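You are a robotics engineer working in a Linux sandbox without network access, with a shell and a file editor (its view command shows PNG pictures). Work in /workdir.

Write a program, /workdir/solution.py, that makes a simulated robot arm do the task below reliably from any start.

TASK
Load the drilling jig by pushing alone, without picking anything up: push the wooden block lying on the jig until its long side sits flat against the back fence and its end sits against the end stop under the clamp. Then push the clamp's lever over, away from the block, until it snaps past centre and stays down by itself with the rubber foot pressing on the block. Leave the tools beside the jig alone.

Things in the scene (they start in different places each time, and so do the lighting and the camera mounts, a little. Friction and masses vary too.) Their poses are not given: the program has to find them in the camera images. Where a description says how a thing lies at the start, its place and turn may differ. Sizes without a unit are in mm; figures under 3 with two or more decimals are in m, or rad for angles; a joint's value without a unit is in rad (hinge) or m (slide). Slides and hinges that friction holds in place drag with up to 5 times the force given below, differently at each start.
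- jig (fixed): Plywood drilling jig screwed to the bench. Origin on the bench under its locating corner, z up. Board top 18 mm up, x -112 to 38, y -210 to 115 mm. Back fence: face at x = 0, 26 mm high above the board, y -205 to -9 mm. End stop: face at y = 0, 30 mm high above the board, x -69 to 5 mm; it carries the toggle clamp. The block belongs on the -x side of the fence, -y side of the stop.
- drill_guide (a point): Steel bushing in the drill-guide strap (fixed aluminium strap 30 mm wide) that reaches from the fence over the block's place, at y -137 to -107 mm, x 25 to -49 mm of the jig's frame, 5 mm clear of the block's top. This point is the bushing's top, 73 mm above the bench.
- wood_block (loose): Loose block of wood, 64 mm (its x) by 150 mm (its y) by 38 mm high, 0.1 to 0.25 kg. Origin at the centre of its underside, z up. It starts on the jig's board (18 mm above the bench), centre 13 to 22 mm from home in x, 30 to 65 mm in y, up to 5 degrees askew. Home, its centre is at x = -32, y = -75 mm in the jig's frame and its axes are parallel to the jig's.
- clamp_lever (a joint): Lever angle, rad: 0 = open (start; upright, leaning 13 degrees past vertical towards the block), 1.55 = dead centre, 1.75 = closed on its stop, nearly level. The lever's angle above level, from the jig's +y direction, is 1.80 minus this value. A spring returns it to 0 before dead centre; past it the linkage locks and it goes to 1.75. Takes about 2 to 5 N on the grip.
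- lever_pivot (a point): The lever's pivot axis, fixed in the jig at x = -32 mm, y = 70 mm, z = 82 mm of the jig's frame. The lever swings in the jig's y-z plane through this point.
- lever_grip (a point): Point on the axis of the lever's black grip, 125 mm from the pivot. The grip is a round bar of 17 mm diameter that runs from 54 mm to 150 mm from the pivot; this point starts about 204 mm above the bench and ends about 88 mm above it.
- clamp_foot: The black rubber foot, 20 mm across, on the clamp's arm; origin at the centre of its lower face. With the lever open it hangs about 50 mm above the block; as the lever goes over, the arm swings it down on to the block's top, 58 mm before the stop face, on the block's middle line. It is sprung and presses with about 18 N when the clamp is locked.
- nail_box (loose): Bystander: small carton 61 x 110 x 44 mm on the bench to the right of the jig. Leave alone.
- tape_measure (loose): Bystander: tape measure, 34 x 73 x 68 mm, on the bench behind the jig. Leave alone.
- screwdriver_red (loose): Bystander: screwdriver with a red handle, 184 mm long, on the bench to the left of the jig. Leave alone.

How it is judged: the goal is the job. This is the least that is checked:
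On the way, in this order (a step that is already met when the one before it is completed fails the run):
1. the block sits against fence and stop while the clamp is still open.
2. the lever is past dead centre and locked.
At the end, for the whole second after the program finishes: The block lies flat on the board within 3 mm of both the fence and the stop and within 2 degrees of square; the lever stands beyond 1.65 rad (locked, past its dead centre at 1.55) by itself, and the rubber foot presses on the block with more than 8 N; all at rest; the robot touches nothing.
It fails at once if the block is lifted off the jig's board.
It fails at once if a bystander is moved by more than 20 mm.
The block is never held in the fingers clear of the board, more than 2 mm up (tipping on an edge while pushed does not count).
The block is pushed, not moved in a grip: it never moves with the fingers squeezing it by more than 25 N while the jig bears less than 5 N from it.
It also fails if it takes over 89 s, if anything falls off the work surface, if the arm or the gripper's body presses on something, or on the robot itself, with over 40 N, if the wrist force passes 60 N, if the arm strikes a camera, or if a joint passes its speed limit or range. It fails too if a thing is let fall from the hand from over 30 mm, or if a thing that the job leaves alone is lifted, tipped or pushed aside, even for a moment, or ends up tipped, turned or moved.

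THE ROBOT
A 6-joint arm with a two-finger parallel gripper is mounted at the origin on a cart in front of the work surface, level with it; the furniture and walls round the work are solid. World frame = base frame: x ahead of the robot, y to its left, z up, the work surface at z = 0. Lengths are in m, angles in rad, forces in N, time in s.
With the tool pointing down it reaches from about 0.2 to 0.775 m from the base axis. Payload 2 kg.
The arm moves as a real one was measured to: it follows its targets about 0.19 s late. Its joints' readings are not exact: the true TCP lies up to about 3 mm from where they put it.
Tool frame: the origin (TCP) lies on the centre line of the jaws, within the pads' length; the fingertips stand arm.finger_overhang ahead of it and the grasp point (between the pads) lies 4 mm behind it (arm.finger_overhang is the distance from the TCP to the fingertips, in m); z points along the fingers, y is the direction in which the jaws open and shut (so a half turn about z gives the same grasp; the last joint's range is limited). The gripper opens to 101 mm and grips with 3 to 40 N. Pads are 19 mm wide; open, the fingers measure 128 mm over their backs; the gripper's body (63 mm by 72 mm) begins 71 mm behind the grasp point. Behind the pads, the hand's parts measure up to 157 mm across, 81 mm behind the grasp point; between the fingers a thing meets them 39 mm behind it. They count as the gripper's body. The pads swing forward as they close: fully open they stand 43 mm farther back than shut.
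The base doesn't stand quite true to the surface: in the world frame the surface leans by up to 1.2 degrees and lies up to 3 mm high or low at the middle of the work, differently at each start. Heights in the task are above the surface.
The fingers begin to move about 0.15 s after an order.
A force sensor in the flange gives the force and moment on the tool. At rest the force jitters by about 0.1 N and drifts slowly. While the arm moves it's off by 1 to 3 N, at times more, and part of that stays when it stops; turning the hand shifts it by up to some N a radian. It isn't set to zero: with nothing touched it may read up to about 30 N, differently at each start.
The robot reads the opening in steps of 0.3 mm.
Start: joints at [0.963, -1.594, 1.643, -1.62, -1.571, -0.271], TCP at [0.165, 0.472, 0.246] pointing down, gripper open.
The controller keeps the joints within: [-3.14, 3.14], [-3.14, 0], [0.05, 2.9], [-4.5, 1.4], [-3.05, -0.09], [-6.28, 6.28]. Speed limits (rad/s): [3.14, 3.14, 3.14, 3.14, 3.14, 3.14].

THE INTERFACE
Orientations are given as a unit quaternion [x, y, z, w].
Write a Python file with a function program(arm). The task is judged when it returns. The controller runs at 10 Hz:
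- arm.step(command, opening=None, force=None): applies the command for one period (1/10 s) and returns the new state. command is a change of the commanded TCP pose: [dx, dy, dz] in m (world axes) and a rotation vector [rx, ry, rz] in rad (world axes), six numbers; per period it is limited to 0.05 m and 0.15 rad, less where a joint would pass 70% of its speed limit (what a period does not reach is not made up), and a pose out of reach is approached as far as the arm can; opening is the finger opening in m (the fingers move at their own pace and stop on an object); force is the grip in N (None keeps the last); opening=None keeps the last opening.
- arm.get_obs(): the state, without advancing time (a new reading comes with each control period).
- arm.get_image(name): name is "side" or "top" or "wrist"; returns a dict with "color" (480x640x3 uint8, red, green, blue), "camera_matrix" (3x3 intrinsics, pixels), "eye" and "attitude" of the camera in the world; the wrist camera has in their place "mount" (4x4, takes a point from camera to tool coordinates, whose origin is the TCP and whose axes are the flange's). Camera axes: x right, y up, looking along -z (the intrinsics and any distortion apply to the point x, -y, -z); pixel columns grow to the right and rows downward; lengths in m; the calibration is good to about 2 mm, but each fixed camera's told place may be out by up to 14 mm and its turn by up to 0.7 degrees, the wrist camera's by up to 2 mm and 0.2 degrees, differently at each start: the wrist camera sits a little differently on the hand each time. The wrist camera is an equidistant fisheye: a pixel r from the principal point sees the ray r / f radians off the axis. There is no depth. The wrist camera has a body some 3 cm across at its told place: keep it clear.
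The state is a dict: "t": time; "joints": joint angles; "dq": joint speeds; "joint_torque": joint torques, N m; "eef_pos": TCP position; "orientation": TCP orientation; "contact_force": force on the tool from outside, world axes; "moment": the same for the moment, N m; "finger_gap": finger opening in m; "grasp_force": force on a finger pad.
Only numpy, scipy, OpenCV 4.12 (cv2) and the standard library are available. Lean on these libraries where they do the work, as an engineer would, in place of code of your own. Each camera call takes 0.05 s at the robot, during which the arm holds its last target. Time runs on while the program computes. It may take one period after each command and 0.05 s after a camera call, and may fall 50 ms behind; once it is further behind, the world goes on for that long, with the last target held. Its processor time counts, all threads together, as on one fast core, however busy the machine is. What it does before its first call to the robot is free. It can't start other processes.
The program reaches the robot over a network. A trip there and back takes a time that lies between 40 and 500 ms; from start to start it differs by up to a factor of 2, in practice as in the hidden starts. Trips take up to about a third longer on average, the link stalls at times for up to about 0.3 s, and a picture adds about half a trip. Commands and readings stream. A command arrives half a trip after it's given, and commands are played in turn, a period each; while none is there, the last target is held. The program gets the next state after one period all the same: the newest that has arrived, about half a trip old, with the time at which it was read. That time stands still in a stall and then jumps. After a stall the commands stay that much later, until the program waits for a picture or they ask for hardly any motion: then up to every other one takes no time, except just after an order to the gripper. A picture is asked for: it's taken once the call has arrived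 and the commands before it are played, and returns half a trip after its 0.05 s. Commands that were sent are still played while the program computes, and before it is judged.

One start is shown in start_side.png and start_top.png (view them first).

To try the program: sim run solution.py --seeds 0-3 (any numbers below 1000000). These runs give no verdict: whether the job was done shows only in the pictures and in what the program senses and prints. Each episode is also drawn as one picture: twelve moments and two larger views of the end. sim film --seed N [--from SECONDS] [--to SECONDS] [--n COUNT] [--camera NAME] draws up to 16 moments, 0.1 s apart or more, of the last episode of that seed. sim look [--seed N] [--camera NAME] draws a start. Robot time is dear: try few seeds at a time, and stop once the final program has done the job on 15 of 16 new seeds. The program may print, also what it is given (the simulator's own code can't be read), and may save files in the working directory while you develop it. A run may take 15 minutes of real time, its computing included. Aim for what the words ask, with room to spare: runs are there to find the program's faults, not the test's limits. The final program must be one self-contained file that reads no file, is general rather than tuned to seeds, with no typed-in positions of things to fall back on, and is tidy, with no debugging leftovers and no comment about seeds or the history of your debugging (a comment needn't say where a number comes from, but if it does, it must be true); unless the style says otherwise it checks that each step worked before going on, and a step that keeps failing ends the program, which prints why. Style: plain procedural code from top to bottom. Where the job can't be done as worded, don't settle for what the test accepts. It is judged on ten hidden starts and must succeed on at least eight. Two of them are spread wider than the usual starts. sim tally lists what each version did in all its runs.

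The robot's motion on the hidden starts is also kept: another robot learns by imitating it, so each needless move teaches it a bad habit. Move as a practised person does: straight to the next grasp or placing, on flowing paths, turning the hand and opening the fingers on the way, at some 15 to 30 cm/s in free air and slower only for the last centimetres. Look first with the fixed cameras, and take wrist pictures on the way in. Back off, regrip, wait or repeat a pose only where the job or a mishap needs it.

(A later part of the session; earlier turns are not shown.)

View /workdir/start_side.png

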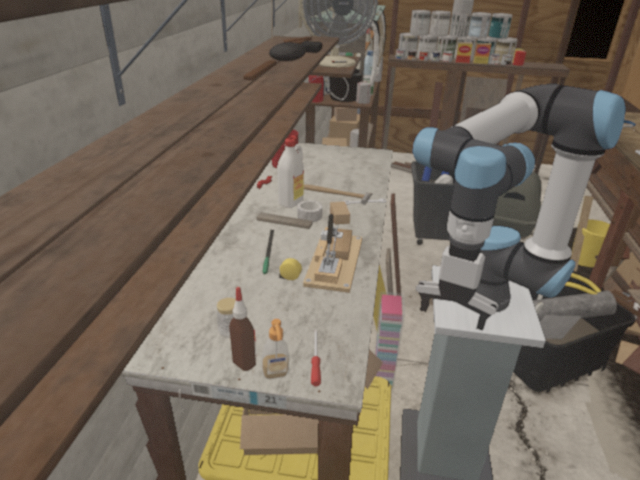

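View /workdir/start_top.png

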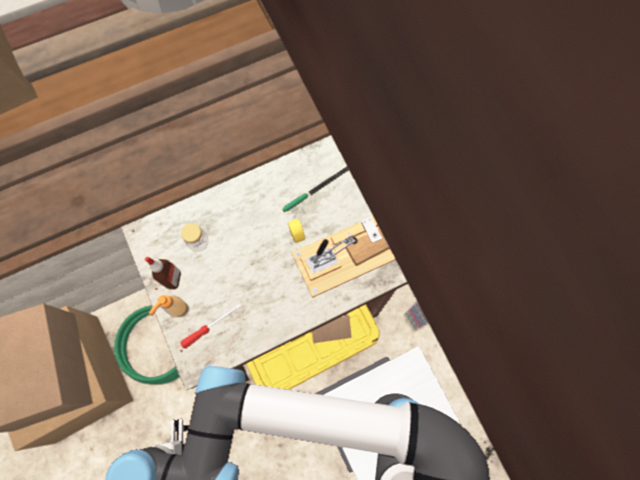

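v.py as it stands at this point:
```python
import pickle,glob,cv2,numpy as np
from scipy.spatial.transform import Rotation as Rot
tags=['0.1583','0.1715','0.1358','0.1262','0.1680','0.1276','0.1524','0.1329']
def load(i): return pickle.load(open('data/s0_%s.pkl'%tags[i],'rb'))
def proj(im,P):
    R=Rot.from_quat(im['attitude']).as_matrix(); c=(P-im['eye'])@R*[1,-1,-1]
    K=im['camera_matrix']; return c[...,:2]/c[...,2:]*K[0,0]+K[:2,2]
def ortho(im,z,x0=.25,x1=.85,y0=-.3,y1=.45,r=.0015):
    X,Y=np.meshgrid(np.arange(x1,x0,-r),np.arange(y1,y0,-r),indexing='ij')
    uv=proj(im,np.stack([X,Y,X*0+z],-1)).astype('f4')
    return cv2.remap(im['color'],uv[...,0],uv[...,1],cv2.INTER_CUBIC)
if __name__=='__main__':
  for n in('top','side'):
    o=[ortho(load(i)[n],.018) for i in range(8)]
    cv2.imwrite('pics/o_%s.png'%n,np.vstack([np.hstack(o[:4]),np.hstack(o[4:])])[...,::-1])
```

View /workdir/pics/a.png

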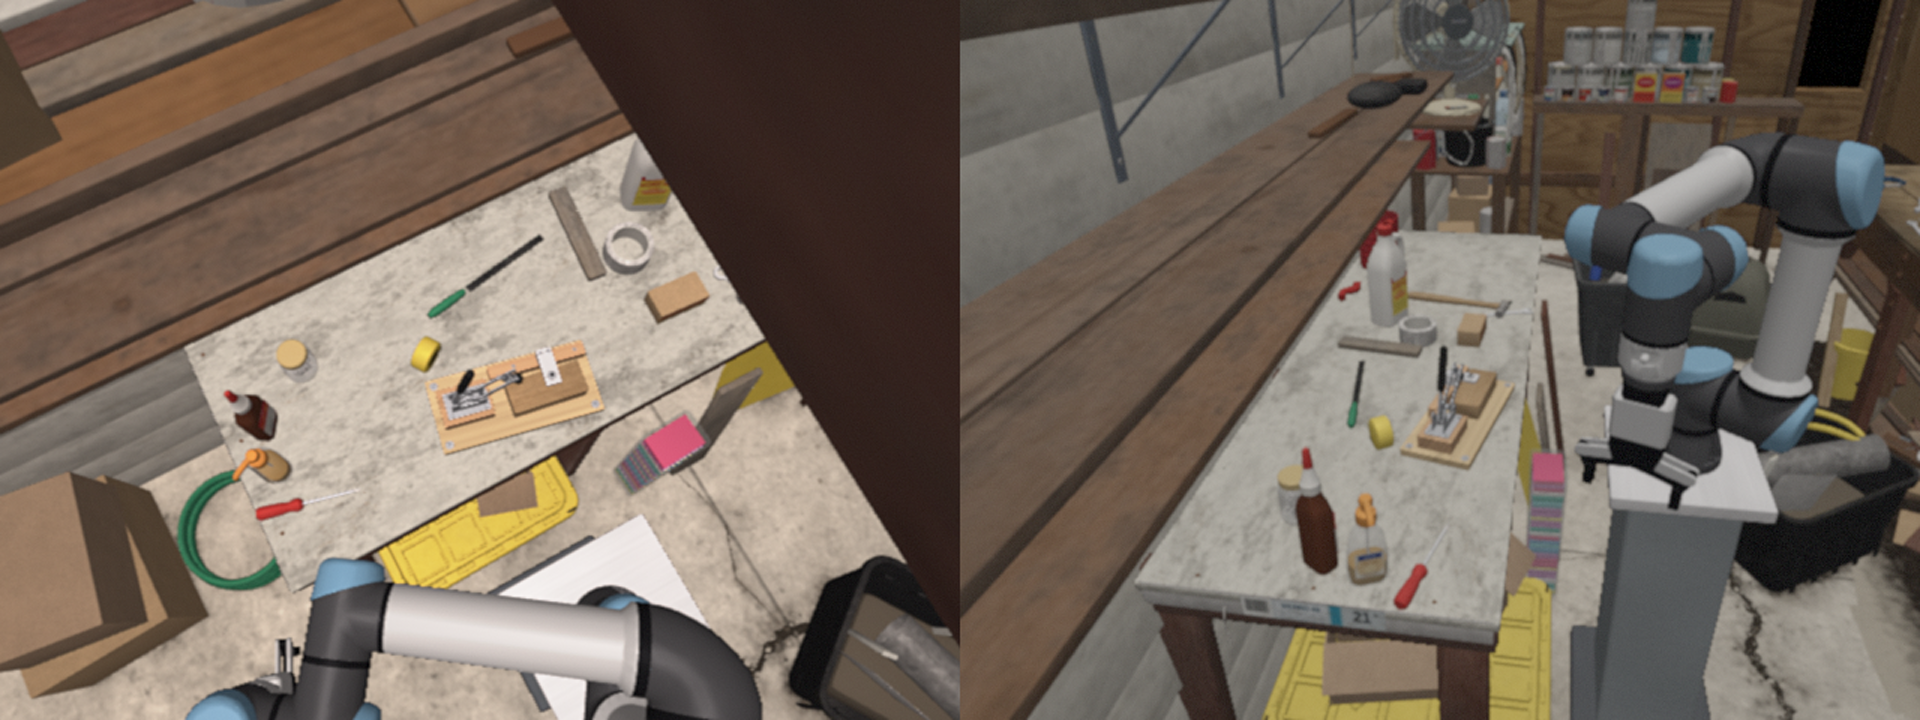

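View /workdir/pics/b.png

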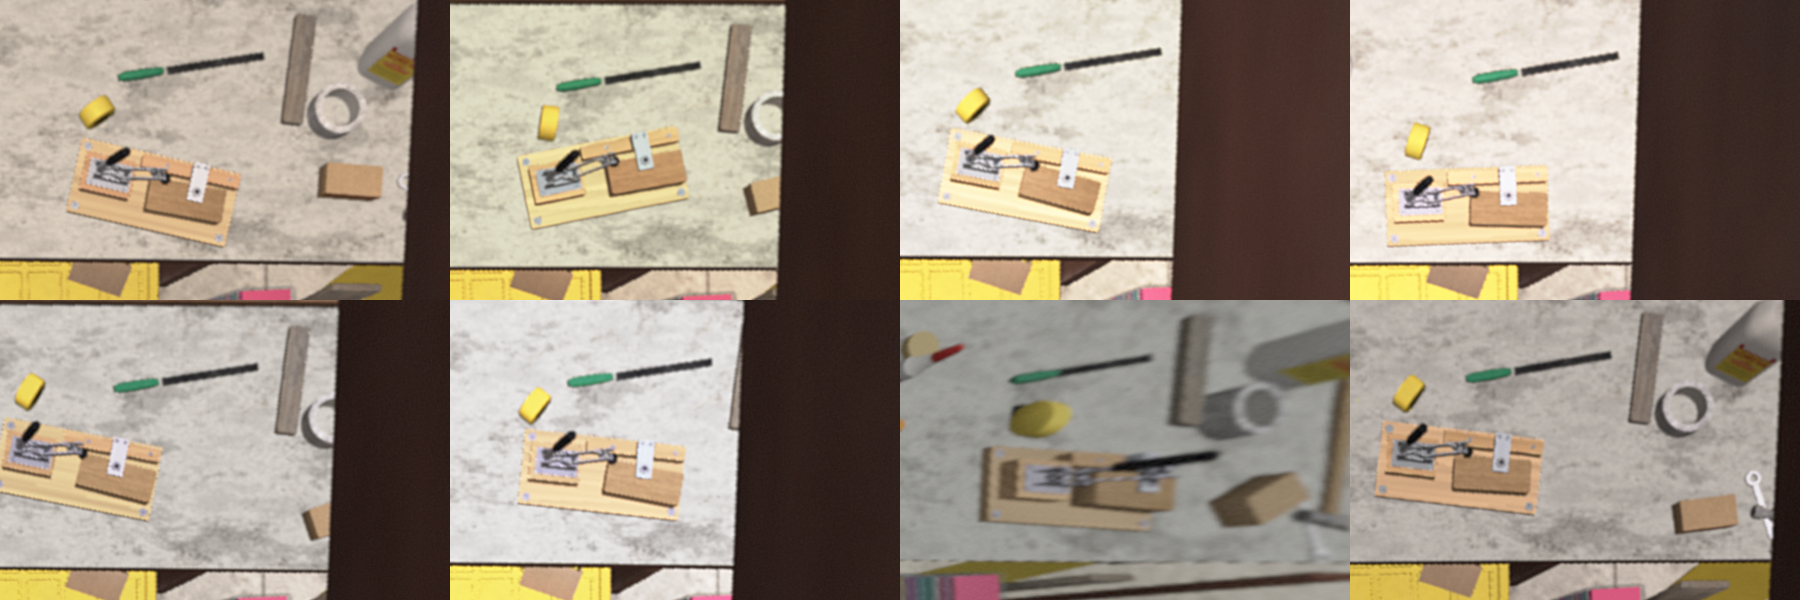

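```bash
cd /workdir; cat > v3.py <<'E'
from v import *
d=load(0)
def ray(im,u,v):
    K=im['camera_matrix'];R=Rot.from_quat(im['attitude']).as_matrix()
    return R@np.array([(u-K[0,2])/K[0,0],-(v-K[1,2])/K[0,0],-1])
n=np.cross(ray(d['side'],460/1.5,150/1.5),ray(d['side'],70/1.5,718/1.5))
for uv in((127,230),(423,88),(275,160)):
    r=ray(d['top'],*uv);t=(d['side']['eye']-d['top']['eye'])@n/(r@n);print(d['top']['eye']+t*r)
E
python3 v3.py
cat > coarse.py <<'E'
import numpy as np, cv2
from scipy.spatial.transform import Rotation as Rot
BOARD_X=(-0.112,0.038); BOARD_Y=(-0.210,0.115); BOARD_Z=0.018
def pose(R,p):
    T=np.eye(4);T[:3,:3]=R;T[:3,3]=p;return T
def apply(T,p): return np.asarray(p)@T[:3,:3].T+T[:3,3]
def planar(x,y,yaw,z=0.): return pose(Rot.from_euler('z',yaw).as_matrix(),[x,y,z])
def project(view,points):
    c=apply(np.linalg.inv(view['pose']),points)*[1,-1,-1]
    K=view['camera_matrix']
    if 'mount' in view:
        r=np.maximum(np.hypot(c[...,0],c[...,1]),1e-9)
        s=np.arctan2(r,c[...,2])/r
    else: s=1/c[...,2]
    return c[...,:2]*s[...,None]*K[0,0]+K[:2,2]
def wood_map(view,xs,ys):
    X,Y=np.meshgrid(xs,ys,indexing='ij')
    uv=project(view,np.dstack([X,Y,np.full_like(X,BOARD_Z)])).astype(np.float32)
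    rgb=cv2.remap(view['color'],uv,None,cv2.INTER_LINEAR).astype(np.float32)
    lit=rgb.max(2)>85
    if lit.sum()<100: return np.zeros(X.shape,np.float32)
    warmth=(rgb[...,0]-rgb[...,2])/(rgb[...,0]+rgb[...,2]+1)
    bench=np.percentile(warmth[lit],30)
    return (np.clip((warmth-bench-0.06)/0.03,-1,1)*lit).astype(np.float32)
def find_board(views,centre,half,yaws,cell):
    rim=0.025; n=int(0.215/cell)
    xs,ys=[c+cell*np.arange(-n-int(h/cell),n+int(h/cell)+1) for c,h in zip(centre,half)]
    wood=sum(wood_map(v,xs,ys) for v in views)
    X,Y=np.meshgrid(*[cell*np.arange(-n,n+1)]*2,indexing='ij')
    best=(-np.inf,)
    for yaw in yaws:
        c,s=np.cos(yaw),np.sin(yaw)
        out=np.maximum(abs(c*X+s*Y)-np.ptp(BOARD_X)/2,abs(c*Y-s*X)-np.ptp(BOARD_Y)/2)
        t=(np.clip(-out/cell,-1,1)*np.where(abs(out)<rim,1,0.3*(out<0))).astype(np.float32)
        score=cv2.matchTemplate(wood,t,cv2.TM_CCORR)/abs(t).sum()
        _,top,_,(j,i)=cv2.minMaxLoc(score)
        if top>best[0]: best=(top,xs[i+n],ys[j+n],yaw)
    return planar(*best[1:])@planar(-np.mean(BOARD_X),-np.mean(BOARD_Y),0),best[0],wood
def fixed(im):
    im['pose']=pose(Rot.from_quat(im['attitude']).as_matrix(),im['eye']);return im
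if __name__=='__main__':
    from v import load
    import time
    W=[]
    for i in range(8):
        d=load(i);vs=[fixed(d['top']),fixed(d['side'])]
        for v in (vs,vs[:1],vs[1:]):
            t=time.process_time()
            J,s,w=find_board(v,(0.5,0),(0.2,0.35),np.radians(np.arange(-40,41,2.5)),0.006)
            print(i,len(v),J[:2,3].round(3),np.degrees(np.arctan2(J[1,0],J[0,0])).round(1),round(s,2),round(time.process_time()-t,3))
            W.append(w[::-1,::-1]/len(v)*127+128)
    cv2.imwrite('pics/a.png',np.vstack([np.hstack(W[k::3]) for k in range(3)]))
E
python3 coarse.py
```

View /workdir/pics/a.png

```text
[0.74716617 0.4113313  0.26749812]
[ 0.7086128  -0.42286761  0.32548435]
[0.72017507 0.00541508 0.30730601]
0 2 [ 0.503 -0.014] -10.0 1.13 0.094
0 1 [ 0.51  -0.016] -12.5 0.82 0.03
0 1 [0.504 0.026] -12.5 0.66 0.014
1 2 [ 0.526 -0.006] 12.5 1.53 0.017
1 1 [ 0.522 -0.001] 10.0 0.82 0.014
1 1 [ 0.526 -0.006] 12.5 0.75 0.015
2 2 [0.533 0.04 ] -10.0 1.32 0.018
2 1 [0.533 0.04 ] -10.0 0.78 0.015
2 1 [0.539 0.082] -10.0 0.66 0.015
3 2 [0.475 0.073] 2.5 1.45 0.017
3 1 [0.475 0.067] 2.5 0.82 0.014
3 1 [0.475 0.085] 2.5 0.76 0.015
4 2 [0.564 0.14 ] -12.5 1.26 0.019
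4 1 [0.557 0.136] -10.0 0.84 0.015
4 1 [0.575 0.16 ] -10.0 0.63 0.014
5 2 [ 0.541 -0.004] -5.0 1.35 0.017
5 1 [ 0.541 -0.01 ] -5.0 0.82 0.014
5 1 [0.547 0.02 ] -5.0 0.74 0.014
6 2 [ 0.515 -0.032] -2.5 1.26 0.017
6 1 [ 0.515 -0.044] -2.5 0.56 0.014
6 1 [ 0.515 -0.026] -2.5 0.76 0.015
7 2 [0.555 0.078] -7.5 1.36 0.021
7 1 [0.555 0.072] -7.5 0.81 0.015
7 1 [0.561 0.102] -7.5 0.71 0.016
[ WARN:0@0.622] global loadsave.cpp:1063 imwrite_ Unsupported depth image for selected encoder is fallbacked to CV_8U.
```

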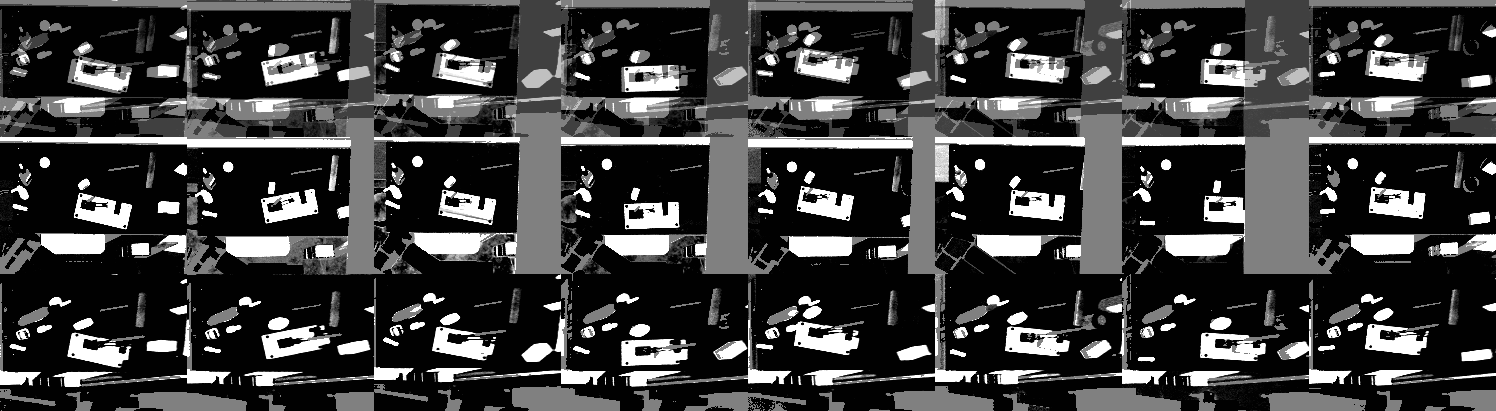

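```bash
cd /workdir; sed '/^if __name__/,$d' coarse.py > base.py; cat base.py > probe1.py; cat >> probe1.py <<'E'
import pickle
from scipy.spatial.transform import Slerp
def hand(J,tx,ty):
    R0=np.array([[0,1,0],[1,0,0],[0,0,-1.]])
    return J[:3,:3]@Rot.from_rotvec(np.radians([ty,-tx,0])).as_matrix()@R0
def program(arm):
    np.set_printoptions(precision=4,suppress=True)
    o=arm.get_obs(); cmd=[o['eef_pos'].copy(),Rot.from_quat(o['orientation'])]
    top=fixed(arm.get_image('top'));side=fixed(arm.get_image('side'))
    J,s,w=find_board([top,side],(0.5,0),(0.2,0.35),np.radians(np.arange(-40,41,2.5)),0.006)
    def move(p,R,v=0.2):
        p0,r0=cmd; r1=Rot.from_matrix(R); n=int(max(np.linalg.norm(p-p0)/v*10,(r1*r0.inv()).magnitude()*15,4))+1
        sl=Slerp([0,1],Rot.concatenate([r0,r1]))
        for k in range(1,n+1):
            u=k/n;u=u*u*(3-2*u); q=p0+(p-p0)*u; r=sl(u)
            arm.step(np.r_[q-cmd[0],(r*cmd[1].inv()).as_rotvec()],opening=0.0,force=40); cmd[:]=q,r
    out=[]
    for p,tx,ty in [((-.16,-.05,.20),0,20),((-.12,-.16,.14),0,20),((-.12,-.16,.14),15,15),((-.12,-.12,.08),15,0),((-.04,-.24,.10),0,20)]:
        move(apply(J,p),hand(J,tx,ty))
        for k in range(2): o=arm.step(np.zeros(6))
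        im=arm.get_image('wrist'); o=arm.get_obs()
        sd=arm.get_image('side'); o2=arm.get_obs()
        print(o['t'],(o['eef_pos']-cmd[0])*1e3,(o2['eef_pos']-cmd[0])*1e3,o['contact_force'],o['finger_gap'],o['joints'])
        out.append((im,o,o2,sd))
    pickle.dump((J,out),open('/workdir/data/p1_%.4f.pkl'%top['eye'][0],'wb'))
E
sim run probe1.py --seeds 0-2
cat > v4.py <<'E'
import pickle,cv2,numpy as np
J,out=pickle.load(open('data/p1_0.1583.pkl','rb'))
o=[x[0]['color'] for x in out]+[cv2.resize(out[3][3]['color'][160:310,240:440],(640,480),interpolation=cv2.INTER_CUBIC)]
cv2.imwrite('pics/a.png',np.vstack([np.hstack(o[:3]),np.hstack(o[3:])])[...,::-1])
E
python3 v4.py
```

View /workdir/pics/a.png

```text
seed 0: ran (10.74 s)
  peaks (forces smoothed over 0.04 s; joint_speed as a share of its limit): {'wrist_N': 1.29, 'joint_speed': 0.46}
  printed:
    3.65 [-0.1134  0.3515  0.0344] [-0.0071  0.0263  0.007 ] [  3.1253  10.1084 -13.8773] -0.0 [-0.8196 -1.9756  2.0501 -1.43   -1.2942 -2.2457]
    5.0917 [-0.137   0.8587  0.4494] [-0.0031  0.0699  0.0317] [  3.4183   9.8661 -13.3607] -0.0 [-0.974  -1.7332  2.0274 -1.6096 -1.33   -2.4011]
    6.325 [-0.051   0.0043  0.0725] [-0.0073  0.0098  0.0017] [  3.5507  10.2193 -14.4212] -0.0 [-1.0976 -1.9644  2.246  -1.796  -1.2063 -2.5041]
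    7.55 [-0.0879 -0.4161  0.7508] [ 0.0029 -0.016   0.0514] [  4.298   10.6995 -16.6349] -0.0 [-0.8024 -2.0134  2.4779 -2.2458 -1.4151 -2.1829]
    9.1083 [-0.3451  0.7642 -0.155 ] [-0.0132  0.0257 -0.0086] [  2.9645   9.4785 -13.7104] -0.0 [-0.9711 -1.431   1.8398 -1.7279 -1.3297 -2.3978]
seed 1: ran (12.76 s)
  peaks (forces smoothed over 0.04 s; joint_speed as a share of its limit): {'wrist_N': 1.31, 'joint_speed': 0.47}
  printed:
    4.3917 [-0.081   0.2042 -0.0001] [ 0.0046 -0.0035 -0.0002] [ 3.0349 -7.3996 -6.0129] -0.0 [-0.7552 -1.701   1.8354 -1.413  -1.3772 -2.5725]
    6.0917 [-0.3747  0.5644  0.3002] [-0.005   0.0136  0.0013] [ 4.1177 -7.5127 -5.4926] -0.0 [-0.8086 -1.4196  1.7042 -1.5533 -1.3928 -2.6246]
    7.6 [-0.0485 -0.0155  0.0185] [-0.0026  0.0008 -0.0045] [ 2.3341 -7.6055 -3.9699] -0.0 [-0.9289 -1.5944  1.9414 -1.7796 -1.2274 -2.7417]
    9.1083 [ 0.123  -0.3014  0.5471] [0.0034 0.0035 0.0055] [ 2.2542 -7.6487 -2.8259] -0.0 [-0.7929 -1.7258  2.2751 -2.259  -1.3484 -2.5666]
    10.95 [-0.2968  0.2601 -0.1377] [0.0032 0.0033 0.0059] [ 4.0502 -7.435  -5.8316] -0.0 [-0.7672 -1.1305  1.4296 -1.5768 -1.3805 -2.5843]
seed 2: ran (11.25 s)
  peaks (forces smoothed over 0.04 s; joint_speed as a share of its limit): {'wrist_N': 1.31, 'joint_speed': 0.41}
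  printed:
    3.575 [-0.1442  0.3524  0.0533] [0.002  0.0072 0.0007] [ -0.0806  -3.6721 -13.7124] -0.0 [-0.6349 -1.9475  2.0474 -1.5107 -1.2596 -2.0561]
    5.1583 [-0.1259  0.8527  0.4348] [-0.0013  0.0218  0.0113] [ -0.3125  -3.7983 -13.8871] -0.0 [-0.8316 -1.7446  2.0461 -1.6535 -1.2965 -2.258 ]
    6.5333 [-0.0298  0.0072  0.0528] [ 0.003   0.0002 -0.0016] [ -0.7669  -3.8202 -13.7336] -0.0 [-0.9231 -1.9783  2.272  -1.8758 -1.2021 -2.3172]
    7.8917 [-0.12   -0.3181  0.5435] [ 0.0027 -0.0144  0.0242] [ -0.5331  -3.7976 -13.5119] -0.0 [-0.5804 -1.9452  2.4516 -2.3166 -1.4656 -1.9645]
    9.5417 [-0.2806  0.6374 -0.1523] [ 0.0005  0.0185 -0.0097] [ -0.7768  -4.3133 -14.4498] -0.0 [-0.8601 -1.451   1.8703 -1.7661 -1.3035 -2.2865]
seed 0 drawn, picture: /workdir/pics/film_11_0.png
seed 1 drawn, picture: /workdir/pics/film_11_1.png
seed 2 drawn, picture: /workdir/pics/film_11_2.png
3 run
```

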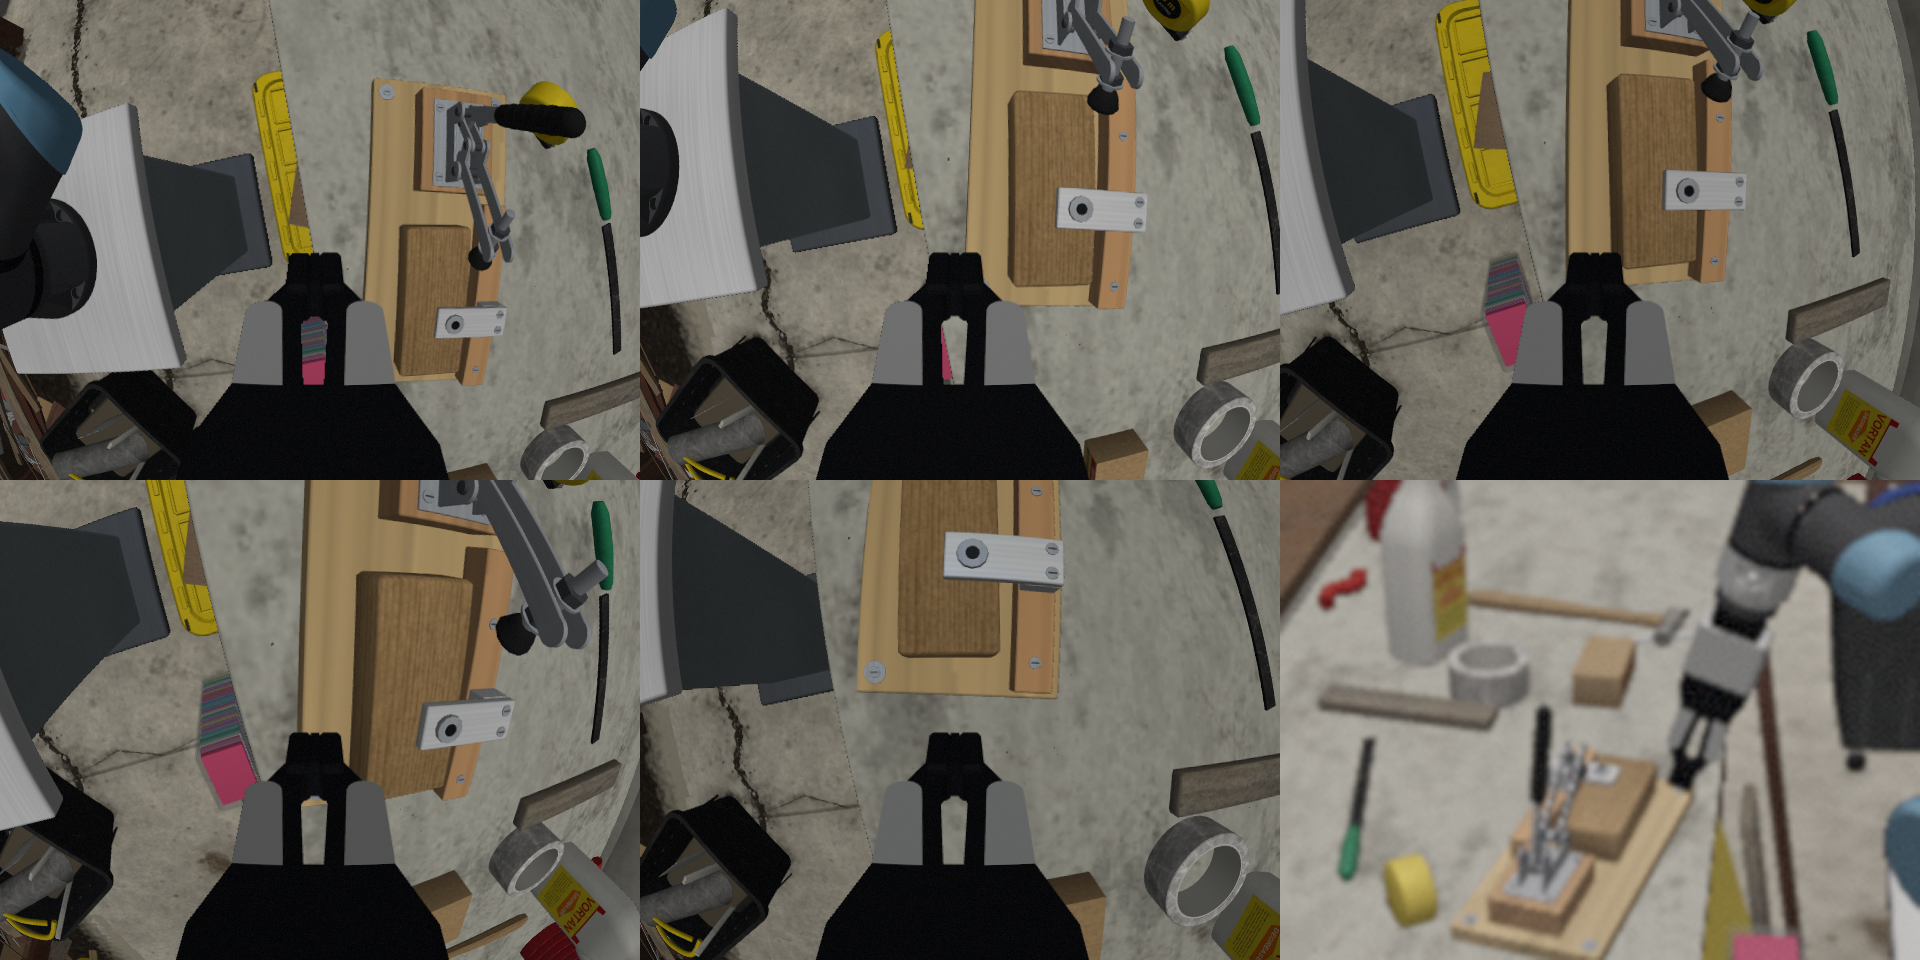

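```bash
cd /workdir; cat > v5.py <<'E'
import pickle,cv2,numpy as np,glob
o=[]
for f in sorted(glob.glob('data/p1_*')):
    J,out=pickle.load(open(f,'rb'))
    o.append(cv2.resize(out[1][0]['color'][0:340,270:540],None,fx=2.5,fy=2.5,interpolation=cv2.INTER_CUBIC))
    o.append(cv2.resize(out[0][0]['color'][60:400,300:570],None,fx=2.5,fy=2.5,interpolation=cv2.INTER_CUBIC))
cv2.imwrite('pics/a.png',np.vstack([np.hstack(o[::2]),np.hstack(o[1::2])])[...,::-1])
E
python3 v5.py
```

View /workdir/pics/a.png

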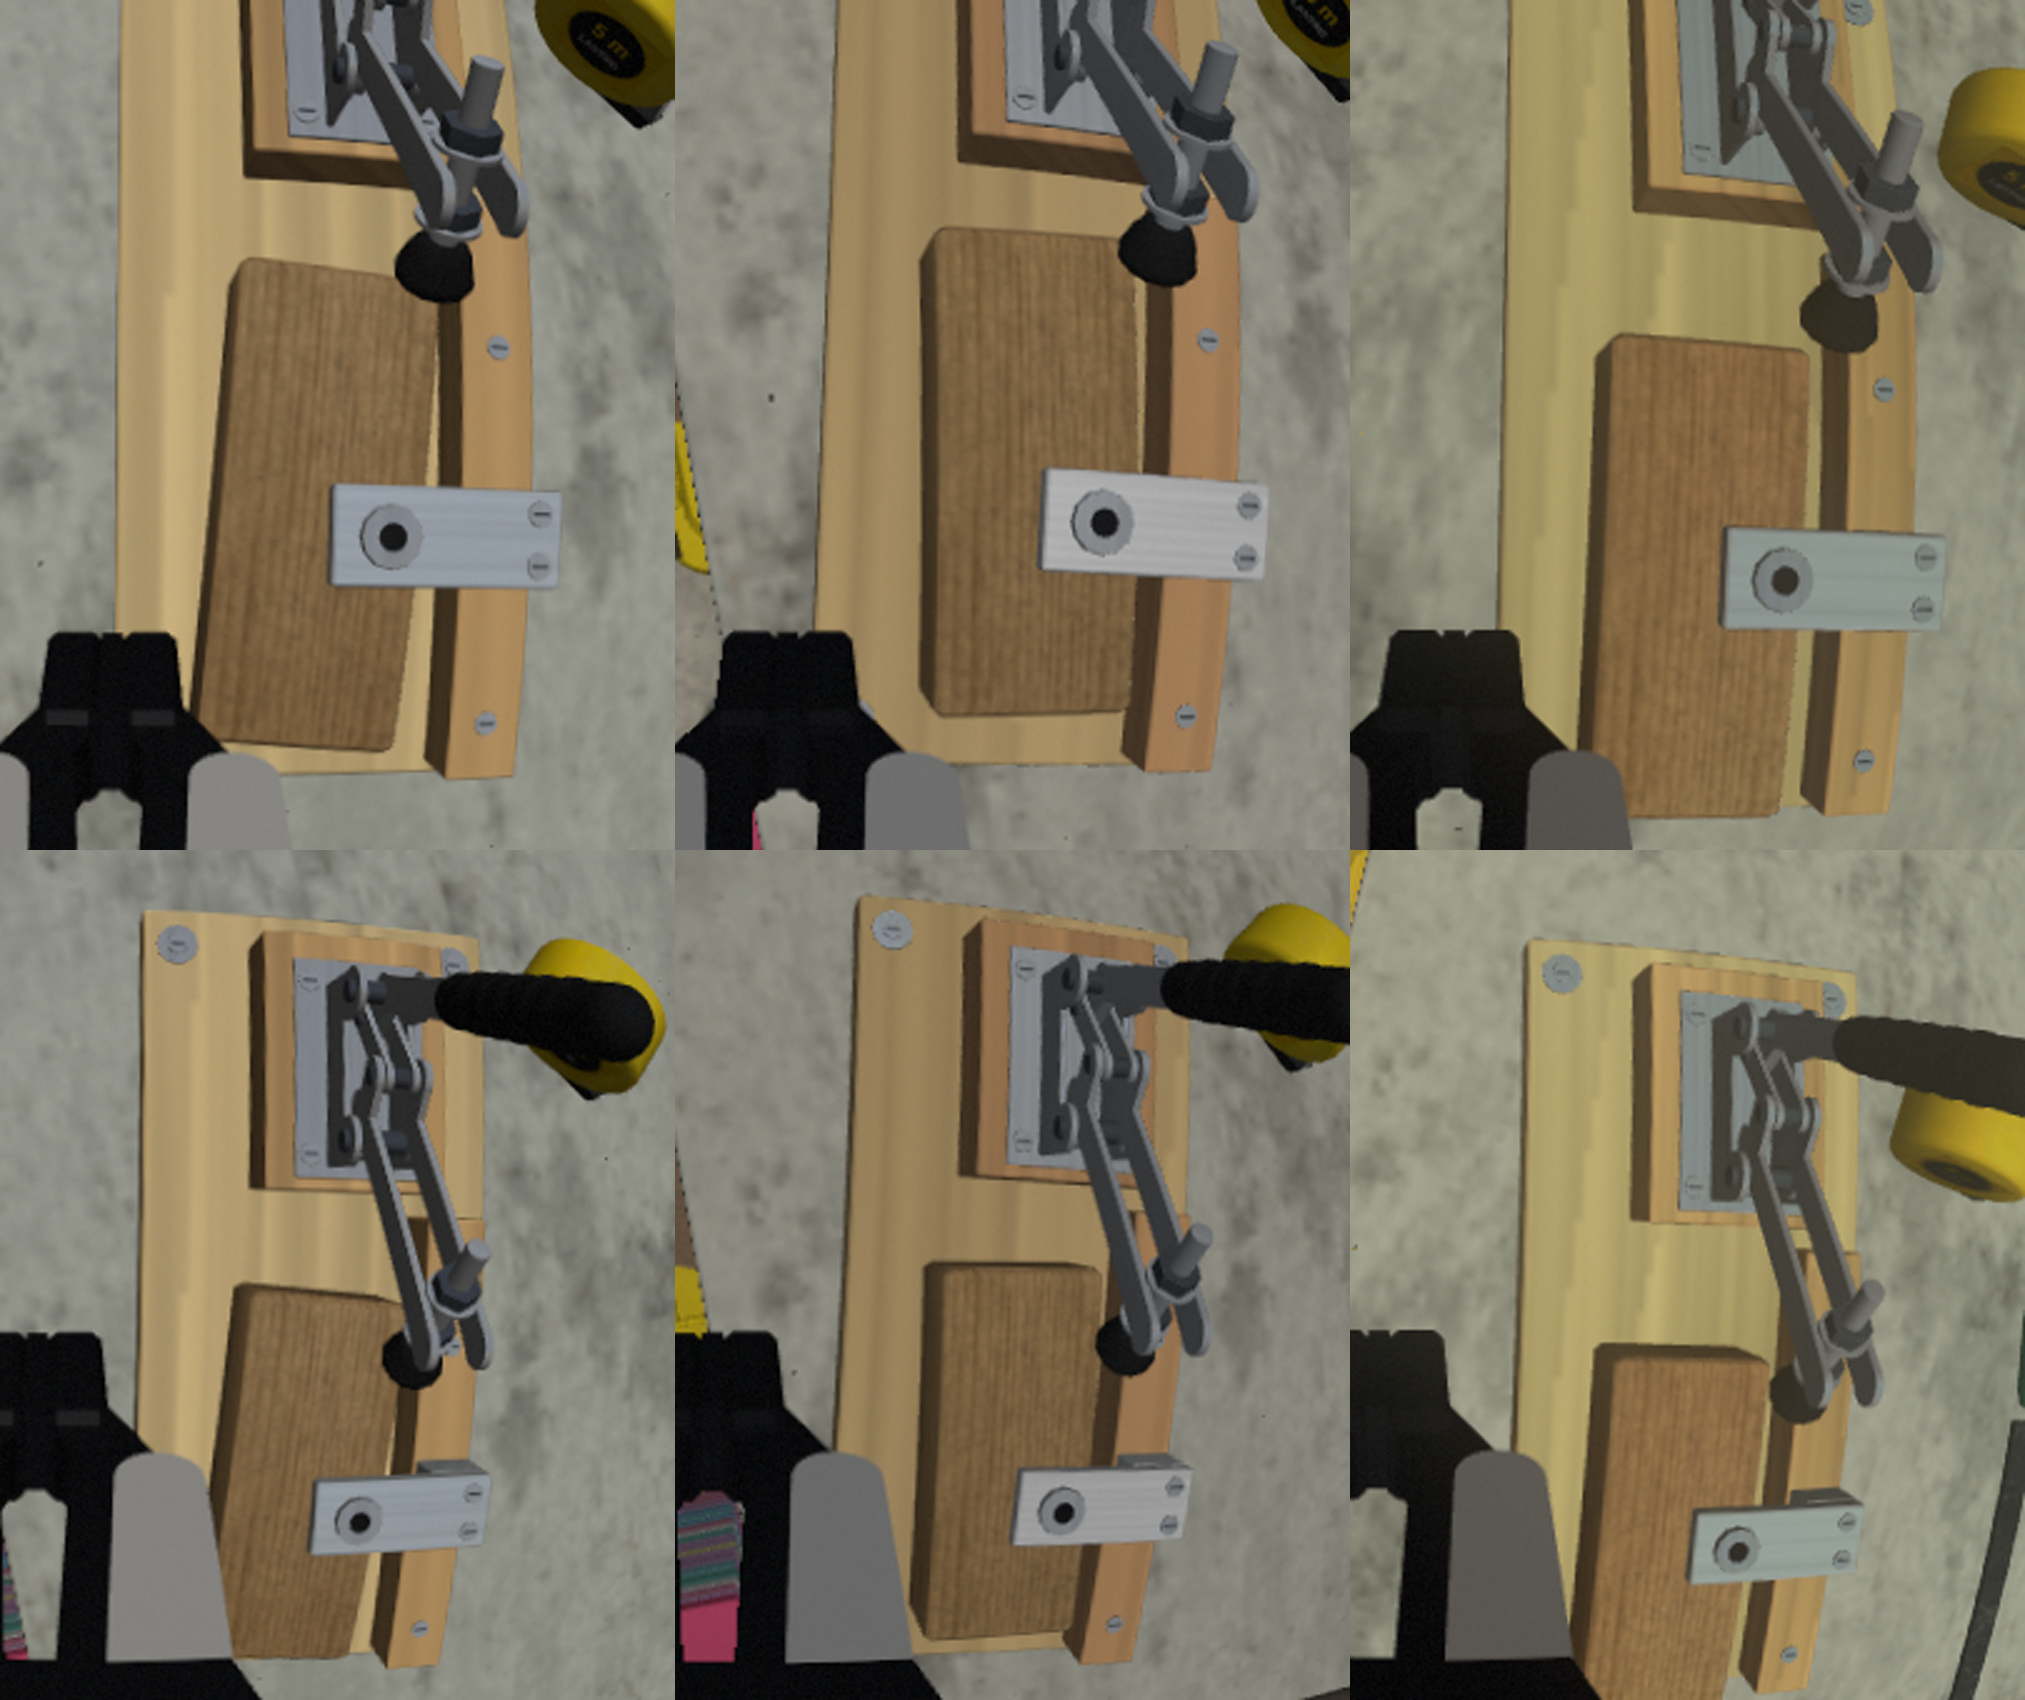

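```bash
cd /workdir; cat > fit.py <<'E'
from base import *
from scipy.optimize import least_squares
from scipy.ndimage import map_coordinates
WARM,LIGHT=0,1
def jig_edges(fw=22,sz=68,sl=90,bx=0):
  return [
  # from, to, channel; the channel rises to the left of the direction of travel, seen from above
  ((-112,110,18),(-112,-205,18),WARM),
  ((-107,-210,18),(-5,-210,18),WARM),
  ((-40,115,18),(-107,115,18),WARM),
  ((-49,-134,sz),(-49,-110,sz),WARM),
  ((-46,-107,sz),(10,-107,sz),WARM),
  ((10,-137,sz),(-46,-137,sz),WARM),
  ((0,-200,18),(0,-145,18),LIGHT),
  ((0,-145,44),(0,-200,44),LIGHT),
  ((0,-60,44),(0,-100,44),LIGHT),
  ((fw,-200,44),(fw,-145,44),WARM),
  ((3,-205,44),(fw-3,-205,44),WARM),
  ((-69,4,18),(-69,sl-4,18),LIGHT),
  ((-20,0,18),(-66,0,18),LIGHT),
  ]
def sample(edges,step=4):
    P=[];D=[];C=[];I=[]
    for k,(a,b,c) in enumerate(edges):
        a,b=np.array(a,float),np.array(b,float);L=np.linalg.norm(b-a);n=int(L/step)+1
        P.append(np.linspace(a,b,n)/1e3);D+=[(b-a)/L]*n;C+=[c]*n;I+=[k]*n
    return np.vstack(P),np.array(D),np.array(C),np.array(I)
def wrist(im,o):
    im=dict(im)
    im['pose']=pose(Rot.from_quat(o['orientation']).as_matrix(),o['eef_pos'])@im['mount']
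    rgb=cv2.GaussianBlur(im['color'].astype(np.float32),(0,0),0.8)
    im['ch']=np.stack([(rgb[...,0]-rgb[...,2])/60,rgb.mean(2)/60])
    return im
if __name__=='__main__':
    import pickle,glob
    for f in sorted(glob.glob('data/p1_*'))[1:2]:
        J0,out=pickle.load(open(f,'rb'))
        o=[]
        for x in out[:3]:
            v=wrist(x[0],x[1])
            J,s,w=find_board([v],apply(J0,[-.037,-.0475,0])[:2],(0.05,0.05),np.arctan2(J0[1,0],J0[0,0])+np.radians(np.arange(-8,8.1,1)),0.003)
            print(J[:3,3],s)
            im=cv2.resize(v['color'],None,fx=3,fy=3,interpolation=cv2.INTER_CUBIC)
            P,D,C,I=sample(jig_edges())
            for u in project(v,apply(J,P)): cv2.circle(im,tuple(np.round(u*3+1).astype(int)),2,(255,0,0),-1)
            o.append(im[:1200,850:1600])
        cv2.imwrite('pics/a.png',np.hstack(o)[...,::-1])
E
python3 fit.py
```

View /workdir/pics/a.png

```text
[ 0.50938363 -0.01443264  0.        ] 0.6249273419380188
[ 0.51006727 -0.01823072  0.        ] 0.577316164970398
[ 0.50938363 -0.02043264  0.        ] 0.4865471124649048
```

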